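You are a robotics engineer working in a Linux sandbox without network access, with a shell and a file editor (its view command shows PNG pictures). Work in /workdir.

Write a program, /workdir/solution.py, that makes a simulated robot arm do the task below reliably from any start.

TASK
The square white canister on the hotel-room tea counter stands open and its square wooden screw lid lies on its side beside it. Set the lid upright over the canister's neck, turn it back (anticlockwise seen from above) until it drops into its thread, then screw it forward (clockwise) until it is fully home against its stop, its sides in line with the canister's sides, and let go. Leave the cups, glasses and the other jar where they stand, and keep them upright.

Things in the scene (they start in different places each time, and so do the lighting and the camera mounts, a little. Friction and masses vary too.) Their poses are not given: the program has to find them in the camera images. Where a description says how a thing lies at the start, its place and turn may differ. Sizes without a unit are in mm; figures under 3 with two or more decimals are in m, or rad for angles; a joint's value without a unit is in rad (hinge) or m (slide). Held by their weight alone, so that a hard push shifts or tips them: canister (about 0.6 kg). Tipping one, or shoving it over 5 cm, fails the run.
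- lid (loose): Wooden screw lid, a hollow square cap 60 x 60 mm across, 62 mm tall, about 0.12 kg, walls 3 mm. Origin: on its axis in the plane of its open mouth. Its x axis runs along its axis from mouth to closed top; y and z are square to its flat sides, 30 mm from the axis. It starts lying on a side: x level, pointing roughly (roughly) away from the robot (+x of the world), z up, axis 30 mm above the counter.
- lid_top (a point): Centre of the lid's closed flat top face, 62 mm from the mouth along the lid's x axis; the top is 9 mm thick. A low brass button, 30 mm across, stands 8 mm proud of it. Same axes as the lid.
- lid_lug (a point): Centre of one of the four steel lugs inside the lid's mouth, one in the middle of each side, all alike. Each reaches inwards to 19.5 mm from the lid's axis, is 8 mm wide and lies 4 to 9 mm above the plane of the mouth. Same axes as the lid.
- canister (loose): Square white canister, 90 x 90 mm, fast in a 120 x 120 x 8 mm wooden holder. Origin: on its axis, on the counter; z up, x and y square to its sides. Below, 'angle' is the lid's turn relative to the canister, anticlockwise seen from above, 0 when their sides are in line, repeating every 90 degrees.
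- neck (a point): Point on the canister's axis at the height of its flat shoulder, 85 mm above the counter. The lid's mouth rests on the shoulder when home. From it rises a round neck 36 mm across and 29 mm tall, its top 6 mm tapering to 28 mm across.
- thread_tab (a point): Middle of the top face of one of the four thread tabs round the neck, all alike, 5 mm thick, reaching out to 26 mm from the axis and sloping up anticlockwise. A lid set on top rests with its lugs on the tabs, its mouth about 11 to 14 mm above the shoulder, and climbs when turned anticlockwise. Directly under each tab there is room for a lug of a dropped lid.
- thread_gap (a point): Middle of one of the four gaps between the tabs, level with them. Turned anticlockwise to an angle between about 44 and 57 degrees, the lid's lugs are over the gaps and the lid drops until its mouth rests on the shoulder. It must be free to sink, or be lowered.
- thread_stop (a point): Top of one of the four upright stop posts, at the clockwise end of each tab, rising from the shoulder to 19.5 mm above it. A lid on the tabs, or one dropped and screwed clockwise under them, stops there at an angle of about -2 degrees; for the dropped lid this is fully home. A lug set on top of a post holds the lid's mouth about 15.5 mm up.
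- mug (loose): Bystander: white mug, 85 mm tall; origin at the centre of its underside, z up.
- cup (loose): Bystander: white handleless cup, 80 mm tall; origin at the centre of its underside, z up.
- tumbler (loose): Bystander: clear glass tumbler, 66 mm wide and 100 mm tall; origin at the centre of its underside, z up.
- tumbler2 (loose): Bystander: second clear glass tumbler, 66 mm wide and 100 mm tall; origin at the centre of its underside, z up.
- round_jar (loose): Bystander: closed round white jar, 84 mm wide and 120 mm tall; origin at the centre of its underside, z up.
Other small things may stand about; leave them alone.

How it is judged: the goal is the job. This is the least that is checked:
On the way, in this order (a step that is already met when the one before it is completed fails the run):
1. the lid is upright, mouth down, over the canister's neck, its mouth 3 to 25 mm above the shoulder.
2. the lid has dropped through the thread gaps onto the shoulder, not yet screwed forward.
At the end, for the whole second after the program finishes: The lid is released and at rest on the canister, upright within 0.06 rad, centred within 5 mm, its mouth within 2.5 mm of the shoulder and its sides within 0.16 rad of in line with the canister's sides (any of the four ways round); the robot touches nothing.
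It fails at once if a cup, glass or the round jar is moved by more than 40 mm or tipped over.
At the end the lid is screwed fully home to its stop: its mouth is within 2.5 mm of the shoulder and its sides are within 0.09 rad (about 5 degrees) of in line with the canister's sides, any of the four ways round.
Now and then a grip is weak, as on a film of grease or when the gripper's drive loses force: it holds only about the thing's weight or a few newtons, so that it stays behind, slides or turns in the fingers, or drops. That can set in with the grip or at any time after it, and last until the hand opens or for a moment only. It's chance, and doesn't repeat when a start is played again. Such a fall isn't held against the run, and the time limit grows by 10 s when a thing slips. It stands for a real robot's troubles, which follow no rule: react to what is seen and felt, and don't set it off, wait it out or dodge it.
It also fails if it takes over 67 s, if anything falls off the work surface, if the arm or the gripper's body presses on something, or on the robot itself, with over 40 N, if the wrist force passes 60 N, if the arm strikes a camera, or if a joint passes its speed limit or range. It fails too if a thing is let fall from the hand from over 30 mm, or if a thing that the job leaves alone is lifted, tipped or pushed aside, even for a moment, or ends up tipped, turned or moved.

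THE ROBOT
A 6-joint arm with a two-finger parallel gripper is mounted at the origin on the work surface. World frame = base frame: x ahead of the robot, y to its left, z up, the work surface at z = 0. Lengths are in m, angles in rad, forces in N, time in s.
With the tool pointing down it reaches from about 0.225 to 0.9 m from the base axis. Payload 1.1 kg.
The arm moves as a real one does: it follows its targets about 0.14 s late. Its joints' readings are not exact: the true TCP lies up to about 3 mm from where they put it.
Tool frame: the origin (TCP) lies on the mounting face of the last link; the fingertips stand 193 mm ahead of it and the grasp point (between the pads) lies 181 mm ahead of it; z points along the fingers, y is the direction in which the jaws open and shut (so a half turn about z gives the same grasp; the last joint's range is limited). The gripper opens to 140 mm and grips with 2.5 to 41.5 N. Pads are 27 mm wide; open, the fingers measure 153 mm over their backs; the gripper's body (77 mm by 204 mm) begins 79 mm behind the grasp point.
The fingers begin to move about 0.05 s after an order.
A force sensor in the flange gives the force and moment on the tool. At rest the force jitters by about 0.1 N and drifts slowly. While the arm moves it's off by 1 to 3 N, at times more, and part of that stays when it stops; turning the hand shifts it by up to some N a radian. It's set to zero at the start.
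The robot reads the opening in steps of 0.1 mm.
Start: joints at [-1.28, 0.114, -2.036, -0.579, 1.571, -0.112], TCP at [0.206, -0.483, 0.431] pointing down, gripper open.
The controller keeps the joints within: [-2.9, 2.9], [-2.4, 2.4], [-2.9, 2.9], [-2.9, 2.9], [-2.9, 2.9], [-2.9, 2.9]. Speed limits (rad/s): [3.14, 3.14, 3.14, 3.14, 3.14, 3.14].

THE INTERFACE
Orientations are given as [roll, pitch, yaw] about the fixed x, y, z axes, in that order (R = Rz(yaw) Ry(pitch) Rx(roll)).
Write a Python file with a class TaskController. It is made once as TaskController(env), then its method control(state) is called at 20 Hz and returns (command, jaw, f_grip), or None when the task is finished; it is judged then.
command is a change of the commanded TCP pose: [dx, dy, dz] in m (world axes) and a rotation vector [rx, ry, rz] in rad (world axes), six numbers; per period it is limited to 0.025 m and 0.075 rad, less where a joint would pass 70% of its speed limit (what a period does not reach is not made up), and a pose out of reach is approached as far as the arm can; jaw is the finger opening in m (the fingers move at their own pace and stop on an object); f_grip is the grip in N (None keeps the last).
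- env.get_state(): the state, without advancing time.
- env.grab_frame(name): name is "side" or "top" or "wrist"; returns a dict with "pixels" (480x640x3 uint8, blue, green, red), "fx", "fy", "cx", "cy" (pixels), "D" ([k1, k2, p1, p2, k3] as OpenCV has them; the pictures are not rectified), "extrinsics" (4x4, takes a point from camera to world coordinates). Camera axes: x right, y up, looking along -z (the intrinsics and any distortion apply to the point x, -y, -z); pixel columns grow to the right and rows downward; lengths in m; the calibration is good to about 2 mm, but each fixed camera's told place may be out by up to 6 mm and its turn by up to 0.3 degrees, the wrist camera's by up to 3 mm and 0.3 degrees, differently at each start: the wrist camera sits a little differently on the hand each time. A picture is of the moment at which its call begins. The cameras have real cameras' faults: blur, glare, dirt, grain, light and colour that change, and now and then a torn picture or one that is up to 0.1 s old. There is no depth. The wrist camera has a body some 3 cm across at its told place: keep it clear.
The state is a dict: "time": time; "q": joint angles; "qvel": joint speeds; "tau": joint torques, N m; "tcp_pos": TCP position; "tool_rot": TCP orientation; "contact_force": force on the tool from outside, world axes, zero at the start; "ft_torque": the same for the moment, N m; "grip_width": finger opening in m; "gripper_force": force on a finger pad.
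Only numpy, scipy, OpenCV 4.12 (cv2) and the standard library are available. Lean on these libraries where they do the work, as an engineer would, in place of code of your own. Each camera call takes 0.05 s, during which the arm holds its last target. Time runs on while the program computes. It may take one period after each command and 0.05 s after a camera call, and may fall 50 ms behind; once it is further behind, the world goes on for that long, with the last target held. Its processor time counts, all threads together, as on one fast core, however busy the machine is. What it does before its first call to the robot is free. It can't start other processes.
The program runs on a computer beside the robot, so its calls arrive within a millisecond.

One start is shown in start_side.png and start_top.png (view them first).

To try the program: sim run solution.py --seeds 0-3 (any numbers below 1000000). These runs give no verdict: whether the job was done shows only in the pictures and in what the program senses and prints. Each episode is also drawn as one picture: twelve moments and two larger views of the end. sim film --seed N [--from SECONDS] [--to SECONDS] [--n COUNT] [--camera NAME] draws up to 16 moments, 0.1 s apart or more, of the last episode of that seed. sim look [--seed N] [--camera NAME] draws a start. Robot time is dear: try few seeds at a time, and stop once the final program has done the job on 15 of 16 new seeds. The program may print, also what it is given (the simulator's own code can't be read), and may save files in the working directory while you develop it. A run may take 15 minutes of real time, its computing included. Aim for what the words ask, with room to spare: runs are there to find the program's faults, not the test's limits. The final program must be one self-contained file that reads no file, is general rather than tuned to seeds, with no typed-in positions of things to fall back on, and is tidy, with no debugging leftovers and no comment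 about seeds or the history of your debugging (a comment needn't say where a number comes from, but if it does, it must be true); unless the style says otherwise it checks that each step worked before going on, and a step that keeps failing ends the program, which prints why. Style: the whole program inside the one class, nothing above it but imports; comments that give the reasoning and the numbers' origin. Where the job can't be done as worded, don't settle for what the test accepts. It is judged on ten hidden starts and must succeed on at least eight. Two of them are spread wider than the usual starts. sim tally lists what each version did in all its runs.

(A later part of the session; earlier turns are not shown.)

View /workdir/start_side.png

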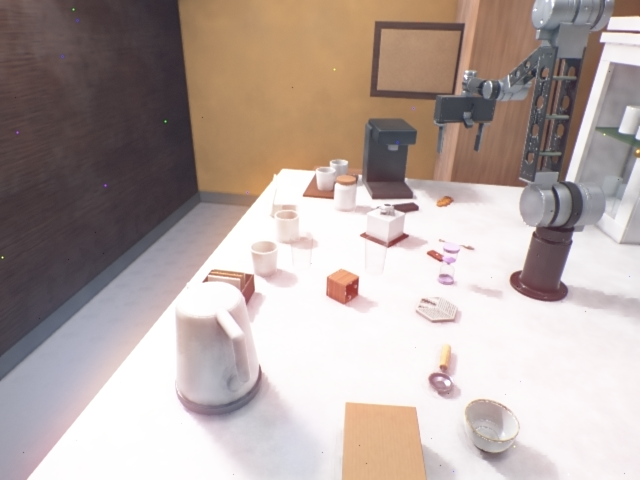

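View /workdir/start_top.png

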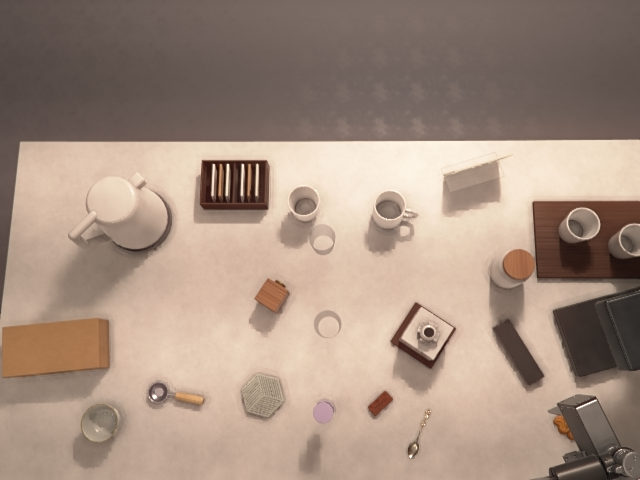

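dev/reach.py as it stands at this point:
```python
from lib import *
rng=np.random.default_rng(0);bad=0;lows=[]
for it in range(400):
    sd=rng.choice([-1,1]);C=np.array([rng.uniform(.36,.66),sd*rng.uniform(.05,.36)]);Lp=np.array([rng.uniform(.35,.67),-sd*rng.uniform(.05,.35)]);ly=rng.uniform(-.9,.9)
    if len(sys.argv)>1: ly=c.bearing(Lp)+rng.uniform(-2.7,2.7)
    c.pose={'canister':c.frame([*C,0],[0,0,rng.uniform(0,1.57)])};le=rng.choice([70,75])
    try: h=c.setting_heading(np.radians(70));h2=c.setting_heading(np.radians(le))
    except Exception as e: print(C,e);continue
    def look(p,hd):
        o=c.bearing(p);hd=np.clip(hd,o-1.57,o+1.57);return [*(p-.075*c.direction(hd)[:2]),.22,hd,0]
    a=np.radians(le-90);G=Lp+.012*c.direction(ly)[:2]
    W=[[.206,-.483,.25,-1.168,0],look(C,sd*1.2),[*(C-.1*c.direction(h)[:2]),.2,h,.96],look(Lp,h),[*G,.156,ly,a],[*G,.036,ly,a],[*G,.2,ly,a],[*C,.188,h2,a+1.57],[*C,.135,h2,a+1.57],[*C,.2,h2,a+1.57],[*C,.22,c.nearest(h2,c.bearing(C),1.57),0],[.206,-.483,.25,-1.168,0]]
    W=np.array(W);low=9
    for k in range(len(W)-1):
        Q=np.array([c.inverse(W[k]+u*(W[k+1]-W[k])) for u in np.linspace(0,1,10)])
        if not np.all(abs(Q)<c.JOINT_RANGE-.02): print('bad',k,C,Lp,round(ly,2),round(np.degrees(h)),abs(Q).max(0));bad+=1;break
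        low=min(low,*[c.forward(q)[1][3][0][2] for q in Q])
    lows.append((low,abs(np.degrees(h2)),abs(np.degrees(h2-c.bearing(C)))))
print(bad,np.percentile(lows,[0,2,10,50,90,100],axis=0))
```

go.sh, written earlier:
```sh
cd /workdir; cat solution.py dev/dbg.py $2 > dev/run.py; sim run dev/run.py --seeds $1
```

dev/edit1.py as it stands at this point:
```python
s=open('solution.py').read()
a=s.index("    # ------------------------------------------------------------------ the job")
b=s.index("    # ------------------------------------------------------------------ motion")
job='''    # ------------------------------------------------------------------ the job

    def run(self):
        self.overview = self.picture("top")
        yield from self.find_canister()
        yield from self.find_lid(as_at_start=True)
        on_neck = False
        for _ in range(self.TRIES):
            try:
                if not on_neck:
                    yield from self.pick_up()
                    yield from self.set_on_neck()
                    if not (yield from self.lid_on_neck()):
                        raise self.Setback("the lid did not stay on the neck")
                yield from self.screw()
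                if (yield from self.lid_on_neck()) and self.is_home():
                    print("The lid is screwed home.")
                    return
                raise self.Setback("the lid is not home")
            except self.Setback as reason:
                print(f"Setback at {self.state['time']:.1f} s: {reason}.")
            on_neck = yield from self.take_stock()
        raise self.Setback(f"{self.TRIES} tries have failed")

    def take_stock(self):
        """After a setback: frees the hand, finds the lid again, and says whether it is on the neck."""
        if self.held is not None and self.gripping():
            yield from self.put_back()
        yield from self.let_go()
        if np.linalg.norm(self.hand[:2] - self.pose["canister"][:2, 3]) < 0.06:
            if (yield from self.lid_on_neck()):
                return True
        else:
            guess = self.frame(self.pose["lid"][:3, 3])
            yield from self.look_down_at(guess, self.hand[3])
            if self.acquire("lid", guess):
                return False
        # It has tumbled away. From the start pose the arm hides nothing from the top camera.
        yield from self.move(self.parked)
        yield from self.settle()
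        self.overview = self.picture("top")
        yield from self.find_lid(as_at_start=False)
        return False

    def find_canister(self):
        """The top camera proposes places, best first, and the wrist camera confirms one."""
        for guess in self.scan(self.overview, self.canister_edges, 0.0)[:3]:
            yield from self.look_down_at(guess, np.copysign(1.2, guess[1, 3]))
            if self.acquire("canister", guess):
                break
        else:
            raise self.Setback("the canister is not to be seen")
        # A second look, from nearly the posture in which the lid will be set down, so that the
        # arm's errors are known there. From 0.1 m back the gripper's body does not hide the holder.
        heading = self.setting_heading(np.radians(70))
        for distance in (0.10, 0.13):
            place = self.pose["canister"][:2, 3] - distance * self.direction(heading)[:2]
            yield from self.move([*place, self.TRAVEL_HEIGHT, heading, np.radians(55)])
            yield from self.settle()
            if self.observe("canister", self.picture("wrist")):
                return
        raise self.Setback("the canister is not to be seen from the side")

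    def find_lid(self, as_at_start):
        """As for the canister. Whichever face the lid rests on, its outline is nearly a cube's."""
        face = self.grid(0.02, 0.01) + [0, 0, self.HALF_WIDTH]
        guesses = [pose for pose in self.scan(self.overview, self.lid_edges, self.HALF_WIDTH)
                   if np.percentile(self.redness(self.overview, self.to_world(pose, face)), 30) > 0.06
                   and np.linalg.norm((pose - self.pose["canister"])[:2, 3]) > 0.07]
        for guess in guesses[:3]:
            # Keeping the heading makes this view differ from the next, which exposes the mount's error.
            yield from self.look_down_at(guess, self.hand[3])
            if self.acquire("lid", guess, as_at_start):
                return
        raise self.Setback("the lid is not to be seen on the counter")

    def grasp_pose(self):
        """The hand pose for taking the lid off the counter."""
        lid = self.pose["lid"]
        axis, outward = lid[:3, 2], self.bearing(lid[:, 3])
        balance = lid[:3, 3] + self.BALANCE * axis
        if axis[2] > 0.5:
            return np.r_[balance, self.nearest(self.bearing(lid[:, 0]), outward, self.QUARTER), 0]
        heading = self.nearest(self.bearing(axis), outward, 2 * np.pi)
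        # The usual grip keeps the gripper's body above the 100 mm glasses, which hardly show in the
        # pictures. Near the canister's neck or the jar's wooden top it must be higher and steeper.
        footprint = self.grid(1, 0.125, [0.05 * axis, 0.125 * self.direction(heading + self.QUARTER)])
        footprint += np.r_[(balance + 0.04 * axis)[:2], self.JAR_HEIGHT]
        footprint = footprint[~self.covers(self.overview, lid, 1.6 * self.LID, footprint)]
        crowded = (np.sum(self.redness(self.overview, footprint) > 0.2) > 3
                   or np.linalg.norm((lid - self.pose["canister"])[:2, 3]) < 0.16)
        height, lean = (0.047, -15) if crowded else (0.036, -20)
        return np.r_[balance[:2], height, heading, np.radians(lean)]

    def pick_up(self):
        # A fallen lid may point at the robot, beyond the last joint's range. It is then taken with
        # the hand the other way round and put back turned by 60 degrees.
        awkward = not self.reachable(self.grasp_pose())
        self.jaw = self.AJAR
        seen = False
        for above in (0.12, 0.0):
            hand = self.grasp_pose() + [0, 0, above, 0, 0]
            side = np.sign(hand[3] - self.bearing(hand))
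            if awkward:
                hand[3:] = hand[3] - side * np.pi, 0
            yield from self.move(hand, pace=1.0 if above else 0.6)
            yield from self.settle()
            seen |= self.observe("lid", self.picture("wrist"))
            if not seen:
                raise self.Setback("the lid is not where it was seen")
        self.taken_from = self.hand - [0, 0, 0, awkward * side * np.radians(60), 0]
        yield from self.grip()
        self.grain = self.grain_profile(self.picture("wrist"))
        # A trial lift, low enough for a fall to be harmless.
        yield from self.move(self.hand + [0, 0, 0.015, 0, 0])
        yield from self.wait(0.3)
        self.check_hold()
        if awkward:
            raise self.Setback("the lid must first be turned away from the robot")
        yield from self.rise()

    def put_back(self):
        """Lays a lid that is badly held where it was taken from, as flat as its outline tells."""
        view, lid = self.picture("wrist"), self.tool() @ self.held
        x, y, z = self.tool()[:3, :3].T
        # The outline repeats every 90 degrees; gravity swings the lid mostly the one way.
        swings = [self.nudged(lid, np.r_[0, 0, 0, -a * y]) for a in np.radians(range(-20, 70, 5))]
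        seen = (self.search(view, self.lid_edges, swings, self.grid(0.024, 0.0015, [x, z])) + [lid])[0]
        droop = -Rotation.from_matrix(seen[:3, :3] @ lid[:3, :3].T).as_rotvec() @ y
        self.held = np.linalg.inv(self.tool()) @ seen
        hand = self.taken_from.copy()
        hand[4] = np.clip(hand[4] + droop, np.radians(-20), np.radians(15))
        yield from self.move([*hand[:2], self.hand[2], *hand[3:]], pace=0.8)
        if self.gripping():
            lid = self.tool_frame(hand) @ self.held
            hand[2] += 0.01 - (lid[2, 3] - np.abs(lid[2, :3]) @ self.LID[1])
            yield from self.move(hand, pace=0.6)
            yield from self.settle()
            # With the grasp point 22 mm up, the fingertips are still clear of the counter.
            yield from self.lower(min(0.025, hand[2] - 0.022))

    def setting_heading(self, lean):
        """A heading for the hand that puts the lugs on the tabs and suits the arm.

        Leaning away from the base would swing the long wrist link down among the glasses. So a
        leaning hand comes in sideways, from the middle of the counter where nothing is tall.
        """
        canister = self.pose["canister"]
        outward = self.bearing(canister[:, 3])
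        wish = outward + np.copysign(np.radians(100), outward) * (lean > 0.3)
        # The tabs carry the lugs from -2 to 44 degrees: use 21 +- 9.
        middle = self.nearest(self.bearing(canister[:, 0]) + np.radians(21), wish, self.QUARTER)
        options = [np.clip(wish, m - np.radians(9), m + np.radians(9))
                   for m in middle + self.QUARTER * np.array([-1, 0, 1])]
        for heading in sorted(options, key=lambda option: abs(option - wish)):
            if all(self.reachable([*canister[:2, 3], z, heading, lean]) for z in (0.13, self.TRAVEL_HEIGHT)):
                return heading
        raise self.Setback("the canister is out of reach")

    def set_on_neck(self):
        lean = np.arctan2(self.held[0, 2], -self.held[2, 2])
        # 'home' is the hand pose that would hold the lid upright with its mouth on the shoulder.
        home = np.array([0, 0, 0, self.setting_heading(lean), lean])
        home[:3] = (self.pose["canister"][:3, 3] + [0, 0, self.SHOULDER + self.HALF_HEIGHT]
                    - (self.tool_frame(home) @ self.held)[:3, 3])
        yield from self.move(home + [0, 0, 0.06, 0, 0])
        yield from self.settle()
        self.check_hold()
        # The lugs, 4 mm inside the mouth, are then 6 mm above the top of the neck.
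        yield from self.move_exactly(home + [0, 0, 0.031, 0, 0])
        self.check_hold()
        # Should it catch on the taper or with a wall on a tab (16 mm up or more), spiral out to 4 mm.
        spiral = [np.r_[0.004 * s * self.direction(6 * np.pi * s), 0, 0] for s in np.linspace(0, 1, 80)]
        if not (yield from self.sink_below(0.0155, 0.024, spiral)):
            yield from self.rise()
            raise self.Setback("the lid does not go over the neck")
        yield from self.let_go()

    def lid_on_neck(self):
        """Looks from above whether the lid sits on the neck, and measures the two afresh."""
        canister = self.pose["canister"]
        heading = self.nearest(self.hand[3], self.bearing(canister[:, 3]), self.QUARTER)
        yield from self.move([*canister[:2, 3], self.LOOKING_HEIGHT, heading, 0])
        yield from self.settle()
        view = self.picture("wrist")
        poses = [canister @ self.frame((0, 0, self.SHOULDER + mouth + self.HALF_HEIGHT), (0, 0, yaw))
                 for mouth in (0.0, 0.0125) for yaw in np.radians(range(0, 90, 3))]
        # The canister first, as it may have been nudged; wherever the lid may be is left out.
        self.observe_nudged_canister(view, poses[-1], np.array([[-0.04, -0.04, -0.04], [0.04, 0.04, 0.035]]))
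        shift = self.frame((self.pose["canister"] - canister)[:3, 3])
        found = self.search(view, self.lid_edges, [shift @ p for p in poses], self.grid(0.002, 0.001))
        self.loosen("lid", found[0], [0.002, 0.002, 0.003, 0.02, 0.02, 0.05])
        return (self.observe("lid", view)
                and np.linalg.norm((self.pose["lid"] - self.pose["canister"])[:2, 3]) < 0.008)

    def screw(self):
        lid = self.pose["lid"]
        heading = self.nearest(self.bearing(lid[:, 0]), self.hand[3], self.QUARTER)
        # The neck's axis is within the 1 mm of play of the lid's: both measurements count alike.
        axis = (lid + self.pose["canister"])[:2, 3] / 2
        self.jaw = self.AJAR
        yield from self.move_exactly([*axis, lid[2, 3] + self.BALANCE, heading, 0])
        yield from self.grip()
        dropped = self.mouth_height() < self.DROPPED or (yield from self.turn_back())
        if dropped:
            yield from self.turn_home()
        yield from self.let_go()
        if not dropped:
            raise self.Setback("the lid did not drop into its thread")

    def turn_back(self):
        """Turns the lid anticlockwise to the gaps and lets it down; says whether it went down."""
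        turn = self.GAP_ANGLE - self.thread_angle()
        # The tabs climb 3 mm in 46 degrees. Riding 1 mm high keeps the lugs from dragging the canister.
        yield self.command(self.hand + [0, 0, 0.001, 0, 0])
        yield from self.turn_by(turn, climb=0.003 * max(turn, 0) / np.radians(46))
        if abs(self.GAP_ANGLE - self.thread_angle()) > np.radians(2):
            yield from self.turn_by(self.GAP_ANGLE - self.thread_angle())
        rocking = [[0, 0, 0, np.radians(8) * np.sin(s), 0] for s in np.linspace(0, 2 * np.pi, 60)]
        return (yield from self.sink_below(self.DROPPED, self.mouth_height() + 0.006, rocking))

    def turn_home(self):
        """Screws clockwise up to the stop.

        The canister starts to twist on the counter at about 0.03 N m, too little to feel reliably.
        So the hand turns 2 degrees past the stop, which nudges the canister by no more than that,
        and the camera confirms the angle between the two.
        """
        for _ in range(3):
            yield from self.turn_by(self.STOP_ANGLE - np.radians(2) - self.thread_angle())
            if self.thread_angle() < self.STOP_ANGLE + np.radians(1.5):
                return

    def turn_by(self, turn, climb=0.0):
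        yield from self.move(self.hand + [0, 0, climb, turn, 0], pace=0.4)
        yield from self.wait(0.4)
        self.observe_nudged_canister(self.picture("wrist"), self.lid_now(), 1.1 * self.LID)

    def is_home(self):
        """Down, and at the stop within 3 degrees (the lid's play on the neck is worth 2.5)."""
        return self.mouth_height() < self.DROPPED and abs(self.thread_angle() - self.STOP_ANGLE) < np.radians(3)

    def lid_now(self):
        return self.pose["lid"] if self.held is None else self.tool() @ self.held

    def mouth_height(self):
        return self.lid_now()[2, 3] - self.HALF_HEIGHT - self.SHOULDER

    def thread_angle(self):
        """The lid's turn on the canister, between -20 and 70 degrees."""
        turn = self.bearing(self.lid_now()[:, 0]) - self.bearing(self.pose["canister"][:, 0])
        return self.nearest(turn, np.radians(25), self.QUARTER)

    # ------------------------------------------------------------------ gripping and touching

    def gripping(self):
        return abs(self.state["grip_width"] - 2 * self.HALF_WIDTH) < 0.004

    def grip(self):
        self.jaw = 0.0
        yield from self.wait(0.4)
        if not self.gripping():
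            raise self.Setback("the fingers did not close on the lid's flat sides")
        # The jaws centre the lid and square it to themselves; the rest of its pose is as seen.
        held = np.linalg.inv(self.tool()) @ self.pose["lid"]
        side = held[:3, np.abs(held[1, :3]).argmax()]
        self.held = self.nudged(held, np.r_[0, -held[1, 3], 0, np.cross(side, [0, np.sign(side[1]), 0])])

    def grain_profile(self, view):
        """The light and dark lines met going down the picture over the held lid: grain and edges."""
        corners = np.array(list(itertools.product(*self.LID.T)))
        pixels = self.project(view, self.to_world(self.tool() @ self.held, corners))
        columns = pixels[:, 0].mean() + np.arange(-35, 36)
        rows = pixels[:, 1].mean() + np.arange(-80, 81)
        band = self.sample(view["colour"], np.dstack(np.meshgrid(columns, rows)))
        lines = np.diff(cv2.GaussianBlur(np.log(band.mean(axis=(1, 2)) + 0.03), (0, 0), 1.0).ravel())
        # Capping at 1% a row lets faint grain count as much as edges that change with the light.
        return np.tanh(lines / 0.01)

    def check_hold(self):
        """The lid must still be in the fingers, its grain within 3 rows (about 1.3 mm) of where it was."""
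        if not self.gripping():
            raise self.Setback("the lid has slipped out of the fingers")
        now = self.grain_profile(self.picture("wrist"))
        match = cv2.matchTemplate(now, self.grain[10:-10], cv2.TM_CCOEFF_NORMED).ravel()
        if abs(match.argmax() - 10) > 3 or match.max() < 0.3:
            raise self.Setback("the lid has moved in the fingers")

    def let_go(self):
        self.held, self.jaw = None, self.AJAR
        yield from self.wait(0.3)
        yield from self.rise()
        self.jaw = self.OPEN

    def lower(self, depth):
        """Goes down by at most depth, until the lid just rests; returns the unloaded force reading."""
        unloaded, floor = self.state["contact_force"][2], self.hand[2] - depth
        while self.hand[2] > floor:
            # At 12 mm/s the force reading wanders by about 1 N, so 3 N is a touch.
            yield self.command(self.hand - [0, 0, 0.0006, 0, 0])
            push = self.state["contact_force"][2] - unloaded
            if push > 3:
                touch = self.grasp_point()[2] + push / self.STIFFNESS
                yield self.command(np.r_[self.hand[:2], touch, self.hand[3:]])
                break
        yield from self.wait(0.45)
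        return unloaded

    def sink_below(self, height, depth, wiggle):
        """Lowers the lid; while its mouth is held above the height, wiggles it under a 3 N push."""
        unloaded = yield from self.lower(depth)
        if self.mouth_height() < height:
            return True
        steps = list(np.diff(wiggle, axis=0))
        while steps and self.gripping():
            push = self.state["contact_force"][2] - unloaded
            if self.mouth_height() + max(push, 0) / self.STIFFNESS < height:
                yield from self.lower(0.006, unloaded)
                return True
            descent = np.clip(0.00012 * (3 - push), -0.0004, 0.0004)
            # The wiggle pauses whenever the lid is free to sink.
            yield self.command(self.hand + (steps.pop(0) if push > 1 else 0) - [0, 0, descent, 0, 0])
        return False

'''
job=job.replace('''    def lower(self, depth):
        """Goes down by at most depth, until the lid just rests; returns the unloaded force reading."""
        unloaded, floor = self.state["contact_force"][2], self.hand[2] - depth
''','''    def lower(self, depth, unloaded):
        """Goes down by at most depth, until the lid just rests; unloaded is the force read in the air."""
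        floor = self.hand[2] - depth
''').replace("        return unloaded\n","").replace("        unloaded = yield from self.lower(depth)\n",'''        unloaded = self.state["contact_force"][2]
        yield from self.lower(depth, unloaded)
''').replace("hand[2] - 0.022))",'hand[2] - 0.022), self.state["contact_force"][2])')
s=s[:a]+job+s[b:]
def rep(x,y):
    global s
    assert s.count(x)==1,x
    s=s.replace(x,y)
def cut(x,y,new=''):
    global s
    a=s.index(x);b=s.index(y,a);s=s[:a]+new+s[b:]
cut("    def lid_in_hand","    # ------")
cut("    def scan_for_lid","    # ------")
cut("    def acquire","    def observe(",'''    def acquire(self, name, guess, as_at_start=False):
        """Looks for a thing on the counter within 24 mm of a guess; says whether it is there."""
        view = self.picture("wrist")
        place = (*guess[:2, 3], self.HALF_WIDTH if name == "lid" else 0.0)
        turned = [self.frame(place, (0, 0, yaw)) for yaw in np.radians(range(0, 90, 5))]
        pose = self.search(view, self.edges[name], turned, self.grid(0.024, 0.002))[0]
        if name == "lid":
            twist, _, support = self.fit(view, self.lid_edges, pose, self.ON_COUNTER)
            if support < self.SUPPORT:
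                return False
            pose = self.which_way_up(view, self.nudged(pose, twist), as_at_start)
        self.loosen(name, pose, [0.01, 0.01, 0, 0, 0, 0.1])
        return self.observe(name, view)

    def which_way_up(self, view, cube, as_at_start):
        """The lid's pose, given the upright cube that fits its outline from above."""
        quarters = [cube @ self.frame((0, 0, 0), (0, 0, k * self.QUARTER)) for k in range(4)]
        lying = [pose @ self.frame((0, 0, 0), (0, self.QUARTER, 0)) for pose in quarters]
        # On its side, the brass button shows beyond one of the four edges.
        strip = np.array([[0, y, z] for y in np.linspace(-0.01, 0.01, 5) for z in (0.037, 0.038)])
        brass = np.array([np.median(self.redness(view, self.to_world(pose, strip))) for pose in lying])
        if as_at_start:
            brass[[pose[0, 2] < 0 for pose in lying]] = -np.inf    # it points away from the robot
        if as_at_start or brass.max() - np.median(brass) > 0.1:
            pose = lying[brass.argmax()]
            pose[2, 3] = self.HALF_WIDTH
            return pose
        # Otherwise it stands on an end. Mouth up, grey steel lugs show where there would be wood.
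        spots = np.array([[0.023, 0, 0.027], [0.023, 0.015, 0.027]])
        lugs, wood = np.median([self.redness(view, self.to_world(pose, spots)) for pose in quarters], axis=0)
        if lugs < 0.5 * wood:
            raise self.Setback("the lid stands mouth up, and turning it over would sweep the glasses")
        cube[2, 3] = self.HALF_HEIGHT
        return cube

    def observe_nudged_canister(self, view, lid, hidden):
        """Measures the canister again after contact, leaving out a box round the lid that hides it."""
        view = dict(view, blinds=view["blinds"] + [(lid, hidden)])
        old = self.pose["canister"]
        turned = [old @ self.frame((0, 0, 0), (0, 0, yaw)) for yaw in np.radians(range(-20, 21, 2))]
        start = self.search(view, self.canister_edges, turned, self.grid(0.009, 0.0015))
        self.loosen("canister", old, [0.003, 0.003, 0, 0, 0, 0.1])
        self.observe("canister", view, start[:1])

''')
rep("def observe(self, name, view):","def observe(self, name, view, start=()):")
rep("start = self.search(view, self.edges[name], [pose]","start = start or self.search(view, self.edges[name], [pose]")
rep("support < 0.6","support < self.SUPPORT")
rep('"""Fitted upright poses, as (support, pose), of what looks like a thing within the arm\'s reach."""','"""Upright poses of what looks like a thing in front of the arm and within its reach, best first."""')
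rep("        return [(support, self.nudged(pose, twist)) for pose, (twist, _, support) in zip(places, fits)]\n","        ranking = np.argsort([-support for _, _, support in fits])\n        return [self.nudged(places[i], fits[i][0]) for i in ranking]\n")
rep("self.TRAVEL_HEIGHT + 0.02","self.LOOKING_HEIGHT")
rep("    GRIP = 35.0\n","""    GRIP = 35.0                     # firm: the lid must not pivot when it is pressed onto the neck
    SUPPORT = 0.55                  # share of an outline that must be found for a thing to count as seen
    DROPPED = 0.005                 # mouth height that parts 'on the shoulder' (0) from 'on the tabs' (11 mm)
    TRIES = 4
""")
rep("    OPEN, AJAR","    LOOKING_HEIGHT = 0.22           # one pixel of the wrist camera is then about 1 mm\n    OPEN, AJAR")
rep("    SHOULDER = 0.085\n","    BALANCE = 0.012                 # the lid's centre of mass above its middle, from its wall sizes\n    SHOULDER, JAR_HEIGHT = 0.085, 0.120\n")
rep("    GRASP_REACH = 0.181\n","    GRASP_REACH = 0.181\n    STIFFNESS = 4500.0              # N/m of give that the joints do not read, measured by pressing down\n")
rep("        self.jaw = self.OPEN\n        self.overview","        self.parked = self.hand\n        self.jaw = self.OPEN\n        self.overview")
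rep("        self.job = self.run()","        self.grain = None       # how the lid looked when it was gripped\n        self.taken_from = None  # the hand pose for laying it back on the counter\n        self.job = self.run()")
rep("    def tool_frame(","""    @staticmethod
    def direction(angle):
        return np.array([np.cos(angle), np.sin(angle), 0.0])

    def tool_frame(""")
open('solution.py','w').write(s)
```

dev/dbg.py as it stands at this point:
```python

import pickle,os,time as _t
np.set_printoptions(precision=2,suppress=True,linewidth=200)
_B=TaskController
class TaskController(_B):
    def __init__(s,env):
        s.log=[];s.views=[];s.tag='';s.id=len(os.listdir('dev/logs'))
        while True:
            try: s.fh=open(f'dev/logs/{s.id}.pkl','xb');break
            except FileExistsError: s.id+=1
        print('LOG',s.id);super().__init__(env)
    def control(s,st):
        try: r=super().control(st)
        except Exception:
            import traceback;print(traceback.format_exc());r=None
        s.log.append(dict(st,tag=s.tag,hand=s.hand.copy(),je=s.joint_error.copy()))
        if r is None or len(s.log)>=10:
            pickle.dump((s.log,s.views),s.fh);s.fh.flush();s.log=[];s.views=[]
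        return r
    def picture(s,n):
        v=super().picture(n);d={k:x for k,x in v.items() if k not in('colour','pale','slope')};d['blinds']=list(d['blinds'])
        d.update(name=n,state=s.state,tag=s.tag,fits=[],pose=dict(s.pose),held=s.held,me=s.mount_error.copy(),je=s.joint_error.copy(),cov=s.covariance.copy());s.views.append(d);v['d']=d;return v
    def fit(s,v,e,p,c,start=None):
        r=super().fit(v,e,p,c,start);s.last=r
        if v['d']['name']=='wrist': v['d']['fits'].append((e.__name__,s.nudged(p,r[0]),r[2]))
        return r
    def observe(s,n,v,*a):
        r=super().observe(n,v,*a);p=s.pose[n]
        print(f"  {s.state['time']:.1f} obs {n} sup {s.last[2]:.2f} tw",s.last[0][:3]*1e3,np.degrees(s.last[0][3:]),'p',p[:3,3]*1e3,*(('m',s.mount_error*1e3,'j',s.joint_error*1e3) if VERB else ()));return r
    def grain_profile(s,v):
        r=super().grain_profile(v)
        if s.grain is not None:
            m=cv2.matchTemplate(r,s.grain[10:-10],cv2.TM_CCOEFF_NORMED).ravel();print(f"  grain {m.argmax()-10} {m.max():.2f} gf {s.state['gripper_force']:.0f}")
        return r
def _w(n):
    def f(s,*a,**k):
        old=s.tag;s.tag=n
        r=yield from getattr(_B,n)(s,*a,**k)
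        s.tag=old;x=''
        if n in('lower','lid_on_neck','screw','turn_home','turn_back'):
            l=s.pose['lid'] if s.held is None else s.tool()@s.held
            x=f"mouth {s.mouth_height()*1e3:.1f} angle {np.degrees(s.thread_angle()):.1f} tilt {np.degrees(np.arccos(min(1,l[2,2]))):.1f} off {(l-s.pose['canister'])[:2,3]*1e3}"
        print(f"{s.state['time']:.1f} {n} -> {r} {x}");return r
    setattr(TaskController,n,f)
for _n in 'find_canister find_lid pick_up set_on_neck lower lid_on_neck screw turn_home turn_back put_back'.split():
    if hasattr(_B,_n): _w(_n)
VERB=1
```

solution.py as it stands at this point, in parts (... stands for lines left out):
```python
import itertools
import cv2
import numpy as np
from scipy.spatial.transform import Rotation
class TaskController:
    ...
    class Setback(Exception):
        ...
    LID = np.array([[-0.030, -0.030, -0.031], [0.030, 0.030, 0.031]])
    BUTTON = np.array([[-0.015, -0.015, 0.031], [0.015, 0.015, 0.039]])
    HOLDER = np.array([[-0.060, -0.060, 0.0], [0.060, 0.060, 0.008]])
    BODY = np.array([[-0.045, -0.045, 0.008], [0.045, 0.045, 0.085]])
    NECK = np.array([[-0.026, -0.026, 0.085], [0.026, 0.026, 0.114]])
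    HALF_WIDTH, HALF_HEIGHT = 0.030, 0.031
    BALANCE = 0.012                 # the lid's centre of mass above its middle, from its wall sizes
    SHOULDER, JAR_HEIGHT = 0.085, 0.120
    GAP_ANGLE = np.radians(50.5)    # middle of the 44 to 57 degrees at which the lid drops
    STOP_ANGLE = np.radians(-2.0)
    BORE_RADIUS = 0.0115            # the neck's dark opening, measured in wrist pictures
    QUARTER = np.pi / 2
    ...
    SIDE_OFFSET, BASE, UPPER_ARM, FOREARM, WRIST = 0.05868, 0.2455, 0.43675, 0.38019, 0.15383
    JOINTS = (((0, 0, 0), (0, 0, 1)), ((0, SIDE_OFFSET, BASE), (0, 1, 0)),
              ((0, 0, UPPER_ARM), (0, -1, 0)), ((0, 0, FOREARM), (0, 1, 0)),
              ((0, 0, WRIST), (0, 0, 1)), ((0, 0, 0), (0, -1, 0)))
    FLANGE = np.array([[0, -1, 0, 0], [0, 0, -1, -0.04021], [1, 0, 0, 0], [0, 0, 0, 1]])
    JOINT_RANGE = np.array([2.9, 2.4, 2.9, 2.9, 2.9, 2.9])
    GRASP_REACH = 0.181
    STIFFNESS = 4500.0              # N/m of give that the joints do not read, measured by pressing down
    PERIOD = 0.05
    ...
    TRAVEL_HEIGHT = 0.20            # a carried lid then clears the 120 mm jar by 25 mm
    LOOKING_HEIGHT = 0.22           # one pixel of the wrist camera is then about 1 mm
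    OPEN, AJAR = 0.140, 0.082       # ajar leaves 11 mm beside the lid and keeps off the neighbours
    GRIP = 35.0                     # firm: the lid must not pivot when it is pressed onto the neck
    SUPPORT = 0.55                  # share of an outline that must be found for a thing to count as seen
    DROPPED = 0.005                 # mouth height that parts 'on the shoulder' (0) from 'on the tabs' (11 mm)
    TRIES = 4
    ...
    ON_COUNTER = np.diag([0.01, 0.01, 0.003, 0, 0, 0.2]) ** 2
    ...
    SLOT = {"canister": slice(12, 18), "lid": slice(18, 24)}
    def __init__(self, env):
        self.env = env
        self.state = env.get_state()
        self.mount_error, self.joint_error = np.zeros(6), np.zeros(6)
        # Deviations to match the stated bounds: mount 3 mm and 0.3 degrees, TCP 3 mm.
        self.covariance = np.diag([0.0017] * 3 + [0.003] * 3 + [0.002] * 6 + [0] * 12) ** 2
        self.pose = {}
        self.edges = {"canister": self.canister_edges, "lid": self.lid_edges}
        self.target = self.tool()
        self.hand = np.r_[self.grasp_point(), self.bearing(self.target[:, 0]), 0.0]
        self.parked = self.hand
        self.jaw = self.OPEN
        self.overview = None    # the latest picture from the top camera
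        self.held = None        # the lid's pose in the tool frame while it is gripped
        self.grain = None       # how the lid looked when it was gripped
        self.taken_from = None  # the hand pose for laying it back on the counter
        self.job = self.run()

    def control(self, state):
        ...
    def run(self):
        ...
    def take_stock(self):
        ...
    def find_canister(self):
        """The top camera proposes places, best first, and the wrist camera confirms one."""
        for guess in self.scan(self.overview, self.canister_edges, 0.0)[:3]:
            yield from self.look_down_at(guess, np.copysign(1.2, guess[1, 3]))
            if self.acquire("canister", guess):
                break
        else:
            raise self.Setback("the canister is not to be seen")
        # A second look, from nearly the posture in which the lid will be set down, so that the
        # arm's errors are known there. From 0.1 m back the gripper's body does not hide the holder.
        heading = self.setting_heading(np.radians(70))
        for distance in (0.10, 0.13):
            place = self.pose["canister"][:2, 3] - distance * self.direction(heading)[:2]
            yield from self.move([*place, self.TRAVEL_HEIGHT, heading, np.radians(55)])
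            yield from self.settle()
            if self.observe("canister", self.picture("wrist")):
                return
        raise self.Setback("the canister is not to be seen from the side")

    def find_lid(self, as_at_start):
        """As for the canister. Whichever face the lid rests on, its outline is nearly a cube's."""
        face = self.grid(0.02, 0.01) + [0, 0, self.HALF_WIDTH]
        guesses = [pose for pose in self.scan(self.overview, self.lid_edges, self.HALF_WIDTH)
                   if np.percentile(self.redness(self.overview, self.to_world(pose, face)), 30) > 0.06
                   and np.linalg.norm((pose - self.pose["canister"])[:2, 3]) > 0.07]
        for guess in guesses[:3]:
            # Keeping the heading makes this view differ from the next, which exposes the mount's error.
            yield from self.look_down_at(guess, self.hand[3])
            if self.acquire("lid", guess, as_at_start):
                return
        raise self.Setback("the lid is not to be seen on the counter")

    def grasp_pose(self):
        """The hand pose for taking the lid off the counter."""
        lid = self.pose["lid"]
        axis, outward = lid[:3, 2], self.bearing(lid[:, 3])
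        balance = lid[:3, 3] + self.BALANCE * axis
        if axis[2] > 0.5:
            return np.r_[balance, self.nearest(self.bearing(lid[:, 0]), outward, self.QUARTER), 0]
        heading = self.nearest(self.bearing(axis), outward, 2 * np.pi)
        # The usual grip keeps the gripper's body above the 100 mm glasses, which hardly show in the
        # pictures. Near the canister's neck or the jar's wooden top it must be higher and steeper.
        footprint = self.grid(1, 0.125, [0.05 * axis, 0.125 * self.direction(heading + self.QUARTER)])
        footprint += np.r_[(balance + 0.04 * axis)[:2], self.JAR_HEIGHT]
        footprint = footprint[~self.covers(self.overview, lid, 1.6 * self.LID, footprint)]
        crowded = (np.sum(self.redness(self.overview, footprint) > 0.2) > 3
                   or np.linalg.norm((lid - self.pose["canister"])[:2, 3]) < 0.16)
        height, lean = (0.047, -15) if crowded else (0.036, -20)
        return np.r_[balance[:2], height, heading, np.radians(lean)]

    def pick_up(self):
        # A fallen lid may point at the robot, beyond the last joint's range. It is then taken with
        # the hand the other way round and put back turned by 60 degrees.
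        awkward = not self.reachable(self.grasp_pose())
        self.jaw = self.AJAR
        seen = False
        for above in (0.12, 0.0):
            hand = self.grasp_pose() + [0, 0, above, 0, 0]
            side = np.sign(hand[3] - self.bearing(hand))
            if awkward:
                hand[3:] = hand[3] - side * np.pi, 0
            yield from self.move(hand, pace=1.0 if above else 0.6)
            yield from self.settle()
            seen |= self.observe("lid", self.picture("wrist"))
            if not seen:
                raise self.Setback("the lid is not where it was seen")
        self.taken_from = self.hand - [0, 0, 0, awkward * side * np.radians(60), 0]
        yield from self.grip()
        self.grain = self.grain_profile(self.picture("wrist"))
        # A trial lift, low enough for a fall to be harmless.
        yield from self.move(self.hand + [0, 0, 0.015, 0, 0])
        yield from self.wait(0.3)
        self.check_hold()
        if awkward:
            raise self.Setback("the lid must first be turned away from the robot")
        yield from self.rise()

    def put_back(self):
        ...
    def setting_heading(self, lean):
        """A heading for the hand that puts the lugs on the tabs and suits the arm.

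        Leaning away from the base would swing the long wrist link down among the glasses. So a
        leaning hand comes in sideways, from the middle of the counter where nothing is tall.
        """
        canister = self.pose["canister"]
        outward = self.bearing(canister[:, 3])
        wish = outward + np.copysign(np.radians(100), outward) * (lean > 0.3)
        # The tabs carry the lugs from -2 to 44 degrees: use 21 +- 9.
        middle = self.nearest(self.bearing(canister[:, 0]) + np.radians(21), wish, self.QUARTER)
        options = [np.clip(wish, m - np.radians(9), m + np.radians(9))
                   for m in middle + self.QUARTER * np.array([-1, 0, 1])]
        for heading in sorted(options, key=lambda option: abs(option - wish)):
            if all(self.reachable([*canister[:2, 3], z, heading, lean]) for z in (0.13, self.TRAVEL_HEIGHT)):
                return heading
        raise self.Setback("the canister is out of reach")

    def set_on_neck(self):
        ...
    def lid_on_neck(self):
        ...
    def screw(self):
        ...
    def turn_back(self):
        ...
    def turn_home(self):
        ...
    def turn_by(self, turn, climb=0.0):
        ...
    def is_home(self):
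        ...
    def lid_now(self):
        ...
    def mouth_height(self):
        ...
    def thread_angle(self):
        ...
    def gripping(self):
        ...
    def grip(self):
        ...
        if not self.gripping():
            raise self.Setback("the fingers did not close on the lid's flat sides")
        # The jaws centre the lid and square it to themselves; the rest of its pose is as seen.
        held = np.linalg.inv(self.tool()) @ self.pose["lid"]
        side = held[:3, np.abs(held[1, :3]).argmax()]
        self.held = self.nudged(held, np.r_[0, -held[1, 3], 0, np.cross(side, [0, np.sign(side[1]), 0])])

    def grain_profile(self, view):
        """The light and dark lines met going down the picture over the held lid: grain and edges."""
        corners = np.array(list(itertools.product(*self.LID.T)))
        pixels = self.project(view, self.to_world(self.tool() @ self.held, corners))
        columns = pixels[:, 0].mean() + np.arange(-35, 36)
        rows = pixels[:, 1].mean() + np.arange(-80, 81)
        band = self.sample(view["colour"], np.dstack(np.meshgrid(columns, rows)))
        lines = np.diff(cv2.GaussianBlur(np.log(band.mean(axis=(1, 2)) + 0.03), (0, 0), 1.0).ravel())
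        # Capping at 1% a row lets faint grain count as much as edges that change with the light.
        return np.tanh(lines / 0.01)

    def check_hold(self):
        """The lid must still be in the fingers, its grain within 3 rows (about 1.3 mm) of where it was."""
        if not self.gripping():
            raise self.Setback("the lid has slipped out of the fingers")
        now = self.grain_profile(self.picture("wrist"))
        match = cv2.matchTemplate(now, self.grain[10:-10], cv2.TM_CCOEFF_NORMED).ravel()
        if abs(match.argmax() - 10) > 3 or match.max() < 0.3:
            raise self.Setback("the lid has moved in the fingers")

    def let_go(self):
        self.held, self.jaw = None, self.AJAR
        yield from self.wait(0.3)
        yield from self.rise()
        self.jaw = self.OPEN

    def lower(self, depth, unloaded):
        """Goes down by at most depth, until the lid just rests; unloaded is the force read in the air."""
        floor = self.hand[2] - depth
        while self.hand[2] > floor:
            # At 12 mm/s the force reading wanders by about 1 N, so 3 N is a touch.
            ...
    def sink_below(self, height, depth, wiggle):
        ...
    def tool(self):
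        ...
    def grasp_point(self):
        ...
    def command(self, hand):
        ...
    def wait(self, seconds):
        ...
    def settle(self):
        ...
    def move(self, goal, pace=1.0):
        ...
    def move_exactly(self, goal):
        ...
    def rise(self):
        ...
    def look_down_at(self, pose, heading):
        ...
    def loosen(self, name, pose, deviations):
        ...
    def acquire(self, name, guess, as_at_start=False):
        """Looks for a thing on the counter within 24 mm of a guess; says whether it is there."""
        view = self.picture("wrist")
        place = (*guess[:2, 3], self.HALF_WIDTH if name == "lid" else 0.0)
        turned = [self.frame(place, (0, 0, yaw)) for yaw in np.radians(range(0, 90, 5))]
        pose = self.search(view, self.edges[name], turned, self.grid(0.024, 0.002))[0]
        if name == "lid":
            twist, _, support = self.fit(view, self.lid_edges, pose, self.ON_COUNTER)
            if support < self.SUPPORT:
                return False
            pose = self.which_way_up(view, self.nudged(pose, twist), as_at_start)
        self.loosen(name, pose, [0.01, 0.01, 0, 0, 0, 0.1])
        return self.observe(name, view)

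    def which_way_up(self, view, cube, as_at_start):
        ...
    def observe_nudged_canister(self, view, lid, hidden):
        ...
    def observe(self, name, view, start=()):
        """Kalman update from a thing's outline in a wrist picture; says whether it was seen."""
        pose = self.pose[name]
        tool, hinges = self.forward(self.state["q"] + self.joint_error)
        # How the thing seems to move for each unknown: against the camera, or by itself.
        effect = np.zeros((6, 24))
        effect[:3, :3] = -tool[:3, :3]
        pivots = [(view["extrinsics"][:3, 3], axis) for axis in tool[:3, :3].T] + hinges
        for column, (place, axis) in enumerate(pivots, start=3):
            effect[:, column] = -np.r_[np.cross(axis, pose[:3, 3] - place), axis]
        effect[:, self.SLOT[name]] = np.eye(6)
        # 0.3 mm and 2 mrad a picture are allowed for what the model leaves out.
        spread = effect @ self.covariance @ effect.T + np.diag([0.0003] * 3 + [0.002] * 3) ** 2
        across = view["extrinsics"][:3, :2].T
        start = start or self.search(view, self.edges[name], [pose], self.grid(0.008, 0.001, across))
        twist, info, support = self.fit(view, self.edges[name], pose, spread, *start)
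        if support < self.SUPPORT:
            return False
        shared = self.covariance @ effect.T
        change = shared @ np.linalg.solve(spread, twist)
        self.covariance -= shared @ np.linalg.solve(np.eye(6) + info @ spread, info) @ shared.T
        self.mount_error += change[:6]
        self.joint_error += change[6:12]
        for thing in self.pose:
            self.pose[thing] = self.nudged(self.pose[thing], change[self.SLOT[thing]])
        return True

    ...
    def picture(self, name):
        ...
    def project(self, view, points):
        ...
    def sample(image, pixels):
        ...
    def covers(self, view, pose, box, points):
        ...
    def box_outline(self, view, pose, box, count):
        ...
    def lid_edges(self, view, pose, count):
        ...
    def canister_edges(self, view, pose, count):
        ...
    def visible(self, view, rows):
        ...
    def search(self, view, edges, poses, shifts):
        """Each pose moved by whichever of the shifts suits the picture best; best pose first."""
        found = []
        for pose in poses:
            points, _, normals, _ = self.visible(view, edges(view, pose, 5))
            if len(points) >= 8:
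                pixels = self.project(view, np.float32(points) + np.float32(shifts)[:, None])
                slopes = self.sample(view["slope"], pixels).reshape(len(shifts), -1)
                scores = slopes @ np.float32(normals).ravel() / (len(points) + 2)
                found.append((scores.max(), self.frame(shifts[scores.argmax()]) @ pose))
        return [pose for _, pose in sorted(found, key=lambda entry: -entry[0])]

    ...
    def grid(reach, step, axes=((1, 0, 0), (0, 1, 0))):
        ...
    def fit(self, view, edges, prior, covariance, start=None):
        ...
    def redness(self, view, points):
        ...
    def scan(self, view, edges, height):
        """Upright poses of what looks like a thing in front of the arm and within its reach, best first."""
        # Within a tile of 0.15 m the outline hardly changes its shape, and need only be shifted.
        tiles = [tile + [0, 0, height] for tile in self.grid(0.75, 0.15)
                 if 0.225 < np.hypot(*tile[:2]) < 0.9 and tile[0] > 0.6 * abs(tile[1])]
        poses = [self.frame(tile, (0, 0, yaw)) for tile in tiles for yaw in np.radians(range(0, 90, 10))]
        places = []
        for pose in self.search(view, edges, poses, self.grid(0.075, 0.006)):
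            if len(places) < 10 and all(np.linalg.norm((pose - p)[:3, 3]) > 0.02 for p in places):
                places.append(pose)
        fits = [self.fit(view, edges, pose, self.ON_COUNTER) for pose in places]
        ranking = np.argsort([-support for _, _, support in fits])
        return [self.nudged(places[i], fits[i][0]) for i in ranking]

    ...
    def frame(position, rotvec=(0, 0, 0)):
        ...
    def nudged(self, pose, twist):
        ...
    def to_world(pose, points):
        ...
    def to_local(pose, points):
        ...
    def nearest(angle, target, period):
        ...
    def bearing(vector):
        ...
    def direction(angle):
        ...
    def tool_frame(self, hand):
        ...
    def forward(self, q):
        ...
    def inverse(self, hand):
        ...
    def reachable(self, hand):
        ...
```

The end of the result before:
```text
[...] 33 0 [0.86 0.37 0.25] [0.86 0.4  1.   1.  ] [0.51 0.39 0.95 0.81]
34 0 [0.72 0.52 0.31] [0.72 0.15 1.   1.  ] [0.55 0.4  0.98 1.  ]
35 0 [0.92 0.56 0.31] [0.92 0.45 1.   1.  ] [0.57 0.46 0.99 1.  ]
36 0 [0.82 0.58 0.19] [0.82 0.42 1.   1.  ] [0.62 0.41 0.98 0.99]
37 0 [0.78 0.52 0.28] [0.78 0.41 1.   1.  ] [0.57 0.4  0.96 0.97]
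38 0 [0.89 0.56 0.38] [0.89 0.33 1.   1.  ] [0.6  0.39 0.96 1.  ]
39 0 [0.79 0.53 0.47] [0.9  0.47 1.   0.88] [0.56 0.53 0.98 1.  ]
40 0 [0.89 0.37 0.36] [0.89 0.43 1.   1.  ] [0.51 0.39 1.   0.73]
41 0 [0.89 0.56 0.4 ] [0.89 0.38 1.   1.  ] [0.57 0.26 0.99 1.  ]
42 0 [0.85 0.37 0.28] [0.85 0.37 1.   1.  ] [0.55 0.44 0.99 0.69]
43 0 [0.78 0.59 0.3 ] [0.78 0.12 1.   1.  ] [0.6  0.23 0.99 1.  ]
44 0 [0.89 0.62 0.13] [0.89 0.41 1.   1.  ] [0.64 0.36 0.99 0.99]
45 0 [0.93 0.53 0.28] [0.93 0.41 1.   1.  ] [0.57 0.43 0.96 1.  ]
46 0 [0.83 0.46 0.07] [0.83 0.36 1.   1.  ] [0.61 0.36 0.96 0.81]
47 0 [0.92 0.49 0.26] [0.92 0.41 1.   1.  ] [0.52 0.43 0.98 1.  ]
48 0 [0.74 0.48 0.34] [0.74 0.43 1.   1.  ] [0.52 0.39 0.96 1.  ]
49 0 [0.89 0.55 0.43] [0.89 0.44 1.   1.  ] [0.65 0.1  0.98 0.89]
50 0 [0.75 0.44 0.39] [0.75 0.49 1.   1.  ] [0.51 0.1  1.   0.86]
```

```bash
cd /workdir; cat > dev/ed.py <<'E'
class Ed:
    def __init__(s,f='/workdir/solution.py'): s.f=f;s.s=open(f).read()
    def rep(s,x,y):
        assert s.s.count(x)==1,(s.s.count(x),x)
        s.s=s.s.replace(x,y)
    def cut(s,x,y,new=''):
        a=s.s.index(x);b=s.s.index(y,a);s.s=s.s[:a]+new+s.s[b:]
    def save(s): open(s.f,'w').write(s.s)
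E
cat > dev/edit2.py <<'E'
from ed import Ed
e=Ed()
e.cut("    def grain_profile","    def let_go",'''    def check_hold(self):
        """The lid must still be in the fingers, its outline within 3 pixels (1.6 mm) of where it was."""
        if not self.gripping():
            raise self.Setback("the lid has slipped out of the fingers")
        view, lid = self.picture("wrist"), self.lid_now()
        # Between the jaws it can only slide or swing up and down the picture.
        slides = np.linspace(-0.012, 0.012, 49)[:, None] * view["extrinsics"][:3, 1]
        start = self.search(view, self.lid_edges, [lid], slides)
        twist, _, support = self.fit(view, self.lid_edges, lid, np.diag([0.003] * 3 + [0] * 3) ** 2, *start)
        was, now = self.project(view, np.array([lid[:3, 3], lid[:3, 3] + twist[:3]]))
        # Less support than usual will do: dark things behind the lid can blot out an edge.
        if abs(now[1] - was[1]) > 3 or support < 0.35:
            raise self.Setback("the lid has moved in the fingers")

''')
e.rep('        self.grain = self.grain_profile(self.picture("wrist"))\n','')
e.rep('        self.grain = None       # how the lid looked when it was gripped\n','')
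e.cut("        face = self.grid(0.02, 0.01)","            # Keeping the heading",'''        found = [(support * self.wood_block(self.overview, pose), pose)
                 for support, pose in self.scan(self.overview, self.lid_edges, self.HALF_WIDTH)
                 if np.linalg.norm((pose - self.pose["canister"])[:2, 3]) > 0.07]
        for guess in self.best_first(found)[:3]:
''')
e.rep("in self.scan(self.overview, self.canister_edges, 0.0)[:3]","in self.best_first(self.scan(self.overview, self.canister_edges, 0.0))[:3]")
e.cut("        ranking = np.argsort","    # -----",'''        return [(support, self.nudged(pose, twist)) for pose, (twist, _, support) in zip(places, fits)]

    def wood_block(self, view, cube):
        """0 to 1: wood all over the top and none round about, unlike the corner of a box or a tray."""
        spots = self.grid(0.06, 0.006)
        distance = np.abs(spots).max(1)
        top = self.redness(view, self.to_world(cube, spots[distance < 0.025] + [0, 0, self.HALF_WIDTH]))
        around = self.redness(view, self.to_world(cube, spots[distance > 0.05]))
        halfway = max(0.04, np.median(top) / 2)
        return np.mean(top > halfway) ** 2 * np.mean(around < halfway)

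''')
e.rep('"""Upright poses of what looks like a thing in front of the arm and within its reach, best first."""','"""(support, upright pose) of what looks like a thing, in front of the arm and within its reach."""')
e.rep("        return [pose for _, pose in sorted(found, key=lambda entry: -entry[0])]\n","""        return self.best_first(found)

    @staticmethod
    def best_first(scored_poses):
        return [pose for _, pose in sorted(scored_poses, key=lambda entry: -entry[0])]
""")
e.rep("""            if support < self.SUPPORT:
                return False
            pose = self.which_way_up(view, self.nudged(pose, twist), as_at_start)""","""            cube = self.nudged(pose, twist)
            if support * self.wood_block(view, cube) < self.SUPPORT:
                return False
            pose = self.which_way_up(view, cube, as_at_start)""")
e.cut("        wish = outward + np.copysign","            if all(self.reachable",'''        # By the arm's kinematics there is room for 30 degrees either side of this heading.
        wish = outward + (np.copysign(self.QUARTER, outward) - np.radians(7)) * (lean > 0.3)
        # The tabs carry the lugs from -2 to 44 degrees; with 6 to spare that is 21 +- 17.
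        middle = self.nearest(self.bearing(canister[:, 0]) + np.radians(21), wish, self.QUARTER)
        for tabs in (middle, middle + np.copysign(self.QUARTER, wish - middle)):
            # The difference is shared in proportion to the two allowances.
            heading = tabs + np.radians(17) * np.clip((wish - tabs) / np.radians(17 + 30), -1, 1)
''')
e.rep("(0.047, -15)","(0.047, -17)")
e.save()
e=Ed('/workdir/dev/dbg.py')
e.cut("    def grain_profile","def _w(n)",'''    def check_hold(s):
        try: super().check_hold()
        finally: print(f"  hold {s.last[0][:3]@s.tool()[:3,:3]*1e3} {s.last[2]:.2f} gf {s.state['gripper_force']:.0f}")
''')
e.rep("VERB=1","VERB=0")
e.cut('''        print(f"  {s.state['time']:.1f} obs''',"    def check_hold",'''        if VERB or s.last[2]<.65: print(f"  {s.state['time']:.1f} obs {n} sup {s.last[2]:.2f} tw",s.last[0][:3]*1e3,np.degrees(s.last[0][3:]),'p',p[:3,3]*1e3)
        return r
''')
e.rep("'find_canister find_lid pick_up set_on_neck lower lid_on_neck screw turn_home turn_back put_back'","'pick_up lower lid_on_neck turn_home put_back take_stock'")
e.rep('''[:2,3]*1e3}"''','''[:2,3]*1e3} can {s.pose['canister'][:2,3]*1e3} {np.degrees(s.bearing(s.pose['canister'][:,0])):.1f}"''')
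e.save()
E
python3 dev/edit2.py && sed -i 's/\[70,75\]/[70,73]/' dev/reach.py && python3 dev/reach.py && python3 dev/reach.py any | tail -12 && bash dev/go.sh 4-5
```

```text
bad 9 [0.36 0.06] [ 0.52 -0.11] -0.5 72 [0.62 0.24 2.93 1.97 2.72 2.4 ]
1 [[  0.13  65.31  53.06]
 [  0.15  72.16  55.92]
 [  0.2   82.38  65.44]
 [  0.28 111.82  88.96]
 [  0.29 136.18 112.45]
 [  0.3  166.82 125.55]]
bad 1 [ 0.65 -0.33] [0.61 0.19] 1.94 -151 [0.48  nan  nan  nan 1.57 2.62]
[0.36 0.08] the canister is out of reach
bad 9 [0.36 0.11] [ 0.66 -0.22] -3.0 73 [0.48 0.44 2.92 2.29 2.79 2.14]
2 [[  0.13  62.82  52.05]
 [  0.16  69.76  55.61]
 [  0.2   83.76  64.64]
 [  0.25 110.93  90.22]
 [  0.29 138.71 117.01]
 [  0.44 157.87 125.55]]
seed 4: ran (45.01 s, 0.81 s of it while the program computed)
  peaks (forces smoothed over 0.04 s; joint_speed as a share of its limit): {'wrist_N': 5.46, 'joint_speed': 0.56}
  printed:
    LOG 6
      hold [ 0.9  -0.04  3.53] 0.17 gf 35
    Setback at 12.4 s: the lid has moved in the fingers.
    15.0 lower -> None mouth -78.5 angle 24.6 tilt 90.0 off [ 122.06 -362.76] can [450.34 144.87] 54.2
    15.0 put_back -> None 
    17.3 take_stock -> False 
      20.3 obs lid sup 0.65 tw [-0.63 -0.03  0.41] [-0.03 -0.11 -0.12] p [ 576.12 -218.68   30.  ]
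      hold [-0.39 -0.09  0.71] 0.48 gf 35
    22.3 pick_up -> None 
      hold [-0.2   0.04  0.37] 0.79 gf 35
      hold [-0.17  0.08  0.65] 0.80 gf 35
    28.5 lower -> None mouth 14.6 angle 30.3 tilt 0.1 off [-0.99  0.18] can [450.   144.56] 54.2
    32.0 lid_on_neck -> True mouth 12.8 angle 30.3 tilt 0.9 off [-0.32 -1.41] can [450.04 145.63] 54.3
    37.4 lower -> None mouth -0.1 angle 50.8 tilt 0.9 off [-1.04  0.96] can [449.96 144.42] 54.0
    40.4 turn_home -> None mouth 0.6 angle -3.0 tilt 0.8 off [0.07 0.02] can [449.46 144.66] 52.9
    43.7 lid_on_neck -> True mouth -0.5 angle -1.9 tilt 3.5 off [1.79 1.62] can [449.22 143.9 ] 52.9
    The lid is screwed home.
seed 5: ran (34.21 s, 0.76 s of it while the program computed)
  peaks (forces smoothed over 0.04 s; joint_speed as a share of its limit): {'wrist_N': 7.24, 'joint_speed': 0.47}
  printed:
    LOG 5
      hold [-1.23  0.88  2.37] 0.78 gf 35
    11.4 pick_up -> None 
      hold [0.1  0.78 0.91] 0.59 gf 35
      hold [-0.12  0.8   1.34] 0.72 gf 35
    17.3 lower -> None mouth 15.6 angle 8.5 tilt 0.1 off [0.1  0.01] can [ 546.65 -254.12] 71.5
    18.3 lower -> None mouth 15.5 angle 8.5 tilt 0.1 off [-0.26  0.08] can [ 546.65 -254.12] 71.5
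    21.9 lid_on_neck -> True mouth 11.5 angle 7.2 tilt 0.6 off [ 0.4  -1.03] can [ 547.43 -254.15] 71.8
    28.2 lower -> None mouth -0.6 angle 50.7 tilt 0.6 off [-0.66  0.27] can [ 547.8  -254.05] 71.6
    31.2 turn_home -> None mouth 0.1 angle -2.9 tilt 0.6 off [1.22 0.24] can [ 546.32 -254.9 ] 70.4
    32.9 lid_on_neck -> True mouth -1.4 angle -1.9 tilt 0.5 off [ 0.8  -0.38] can [ 546.21 -254.92] 70.3
    The lid is screwed home.
seed 4 drawn, picture: /workdir/pics/film_8_4.png
seed 5 drawn, picture: /workdir/pics/film_8_5.png
2 run
```

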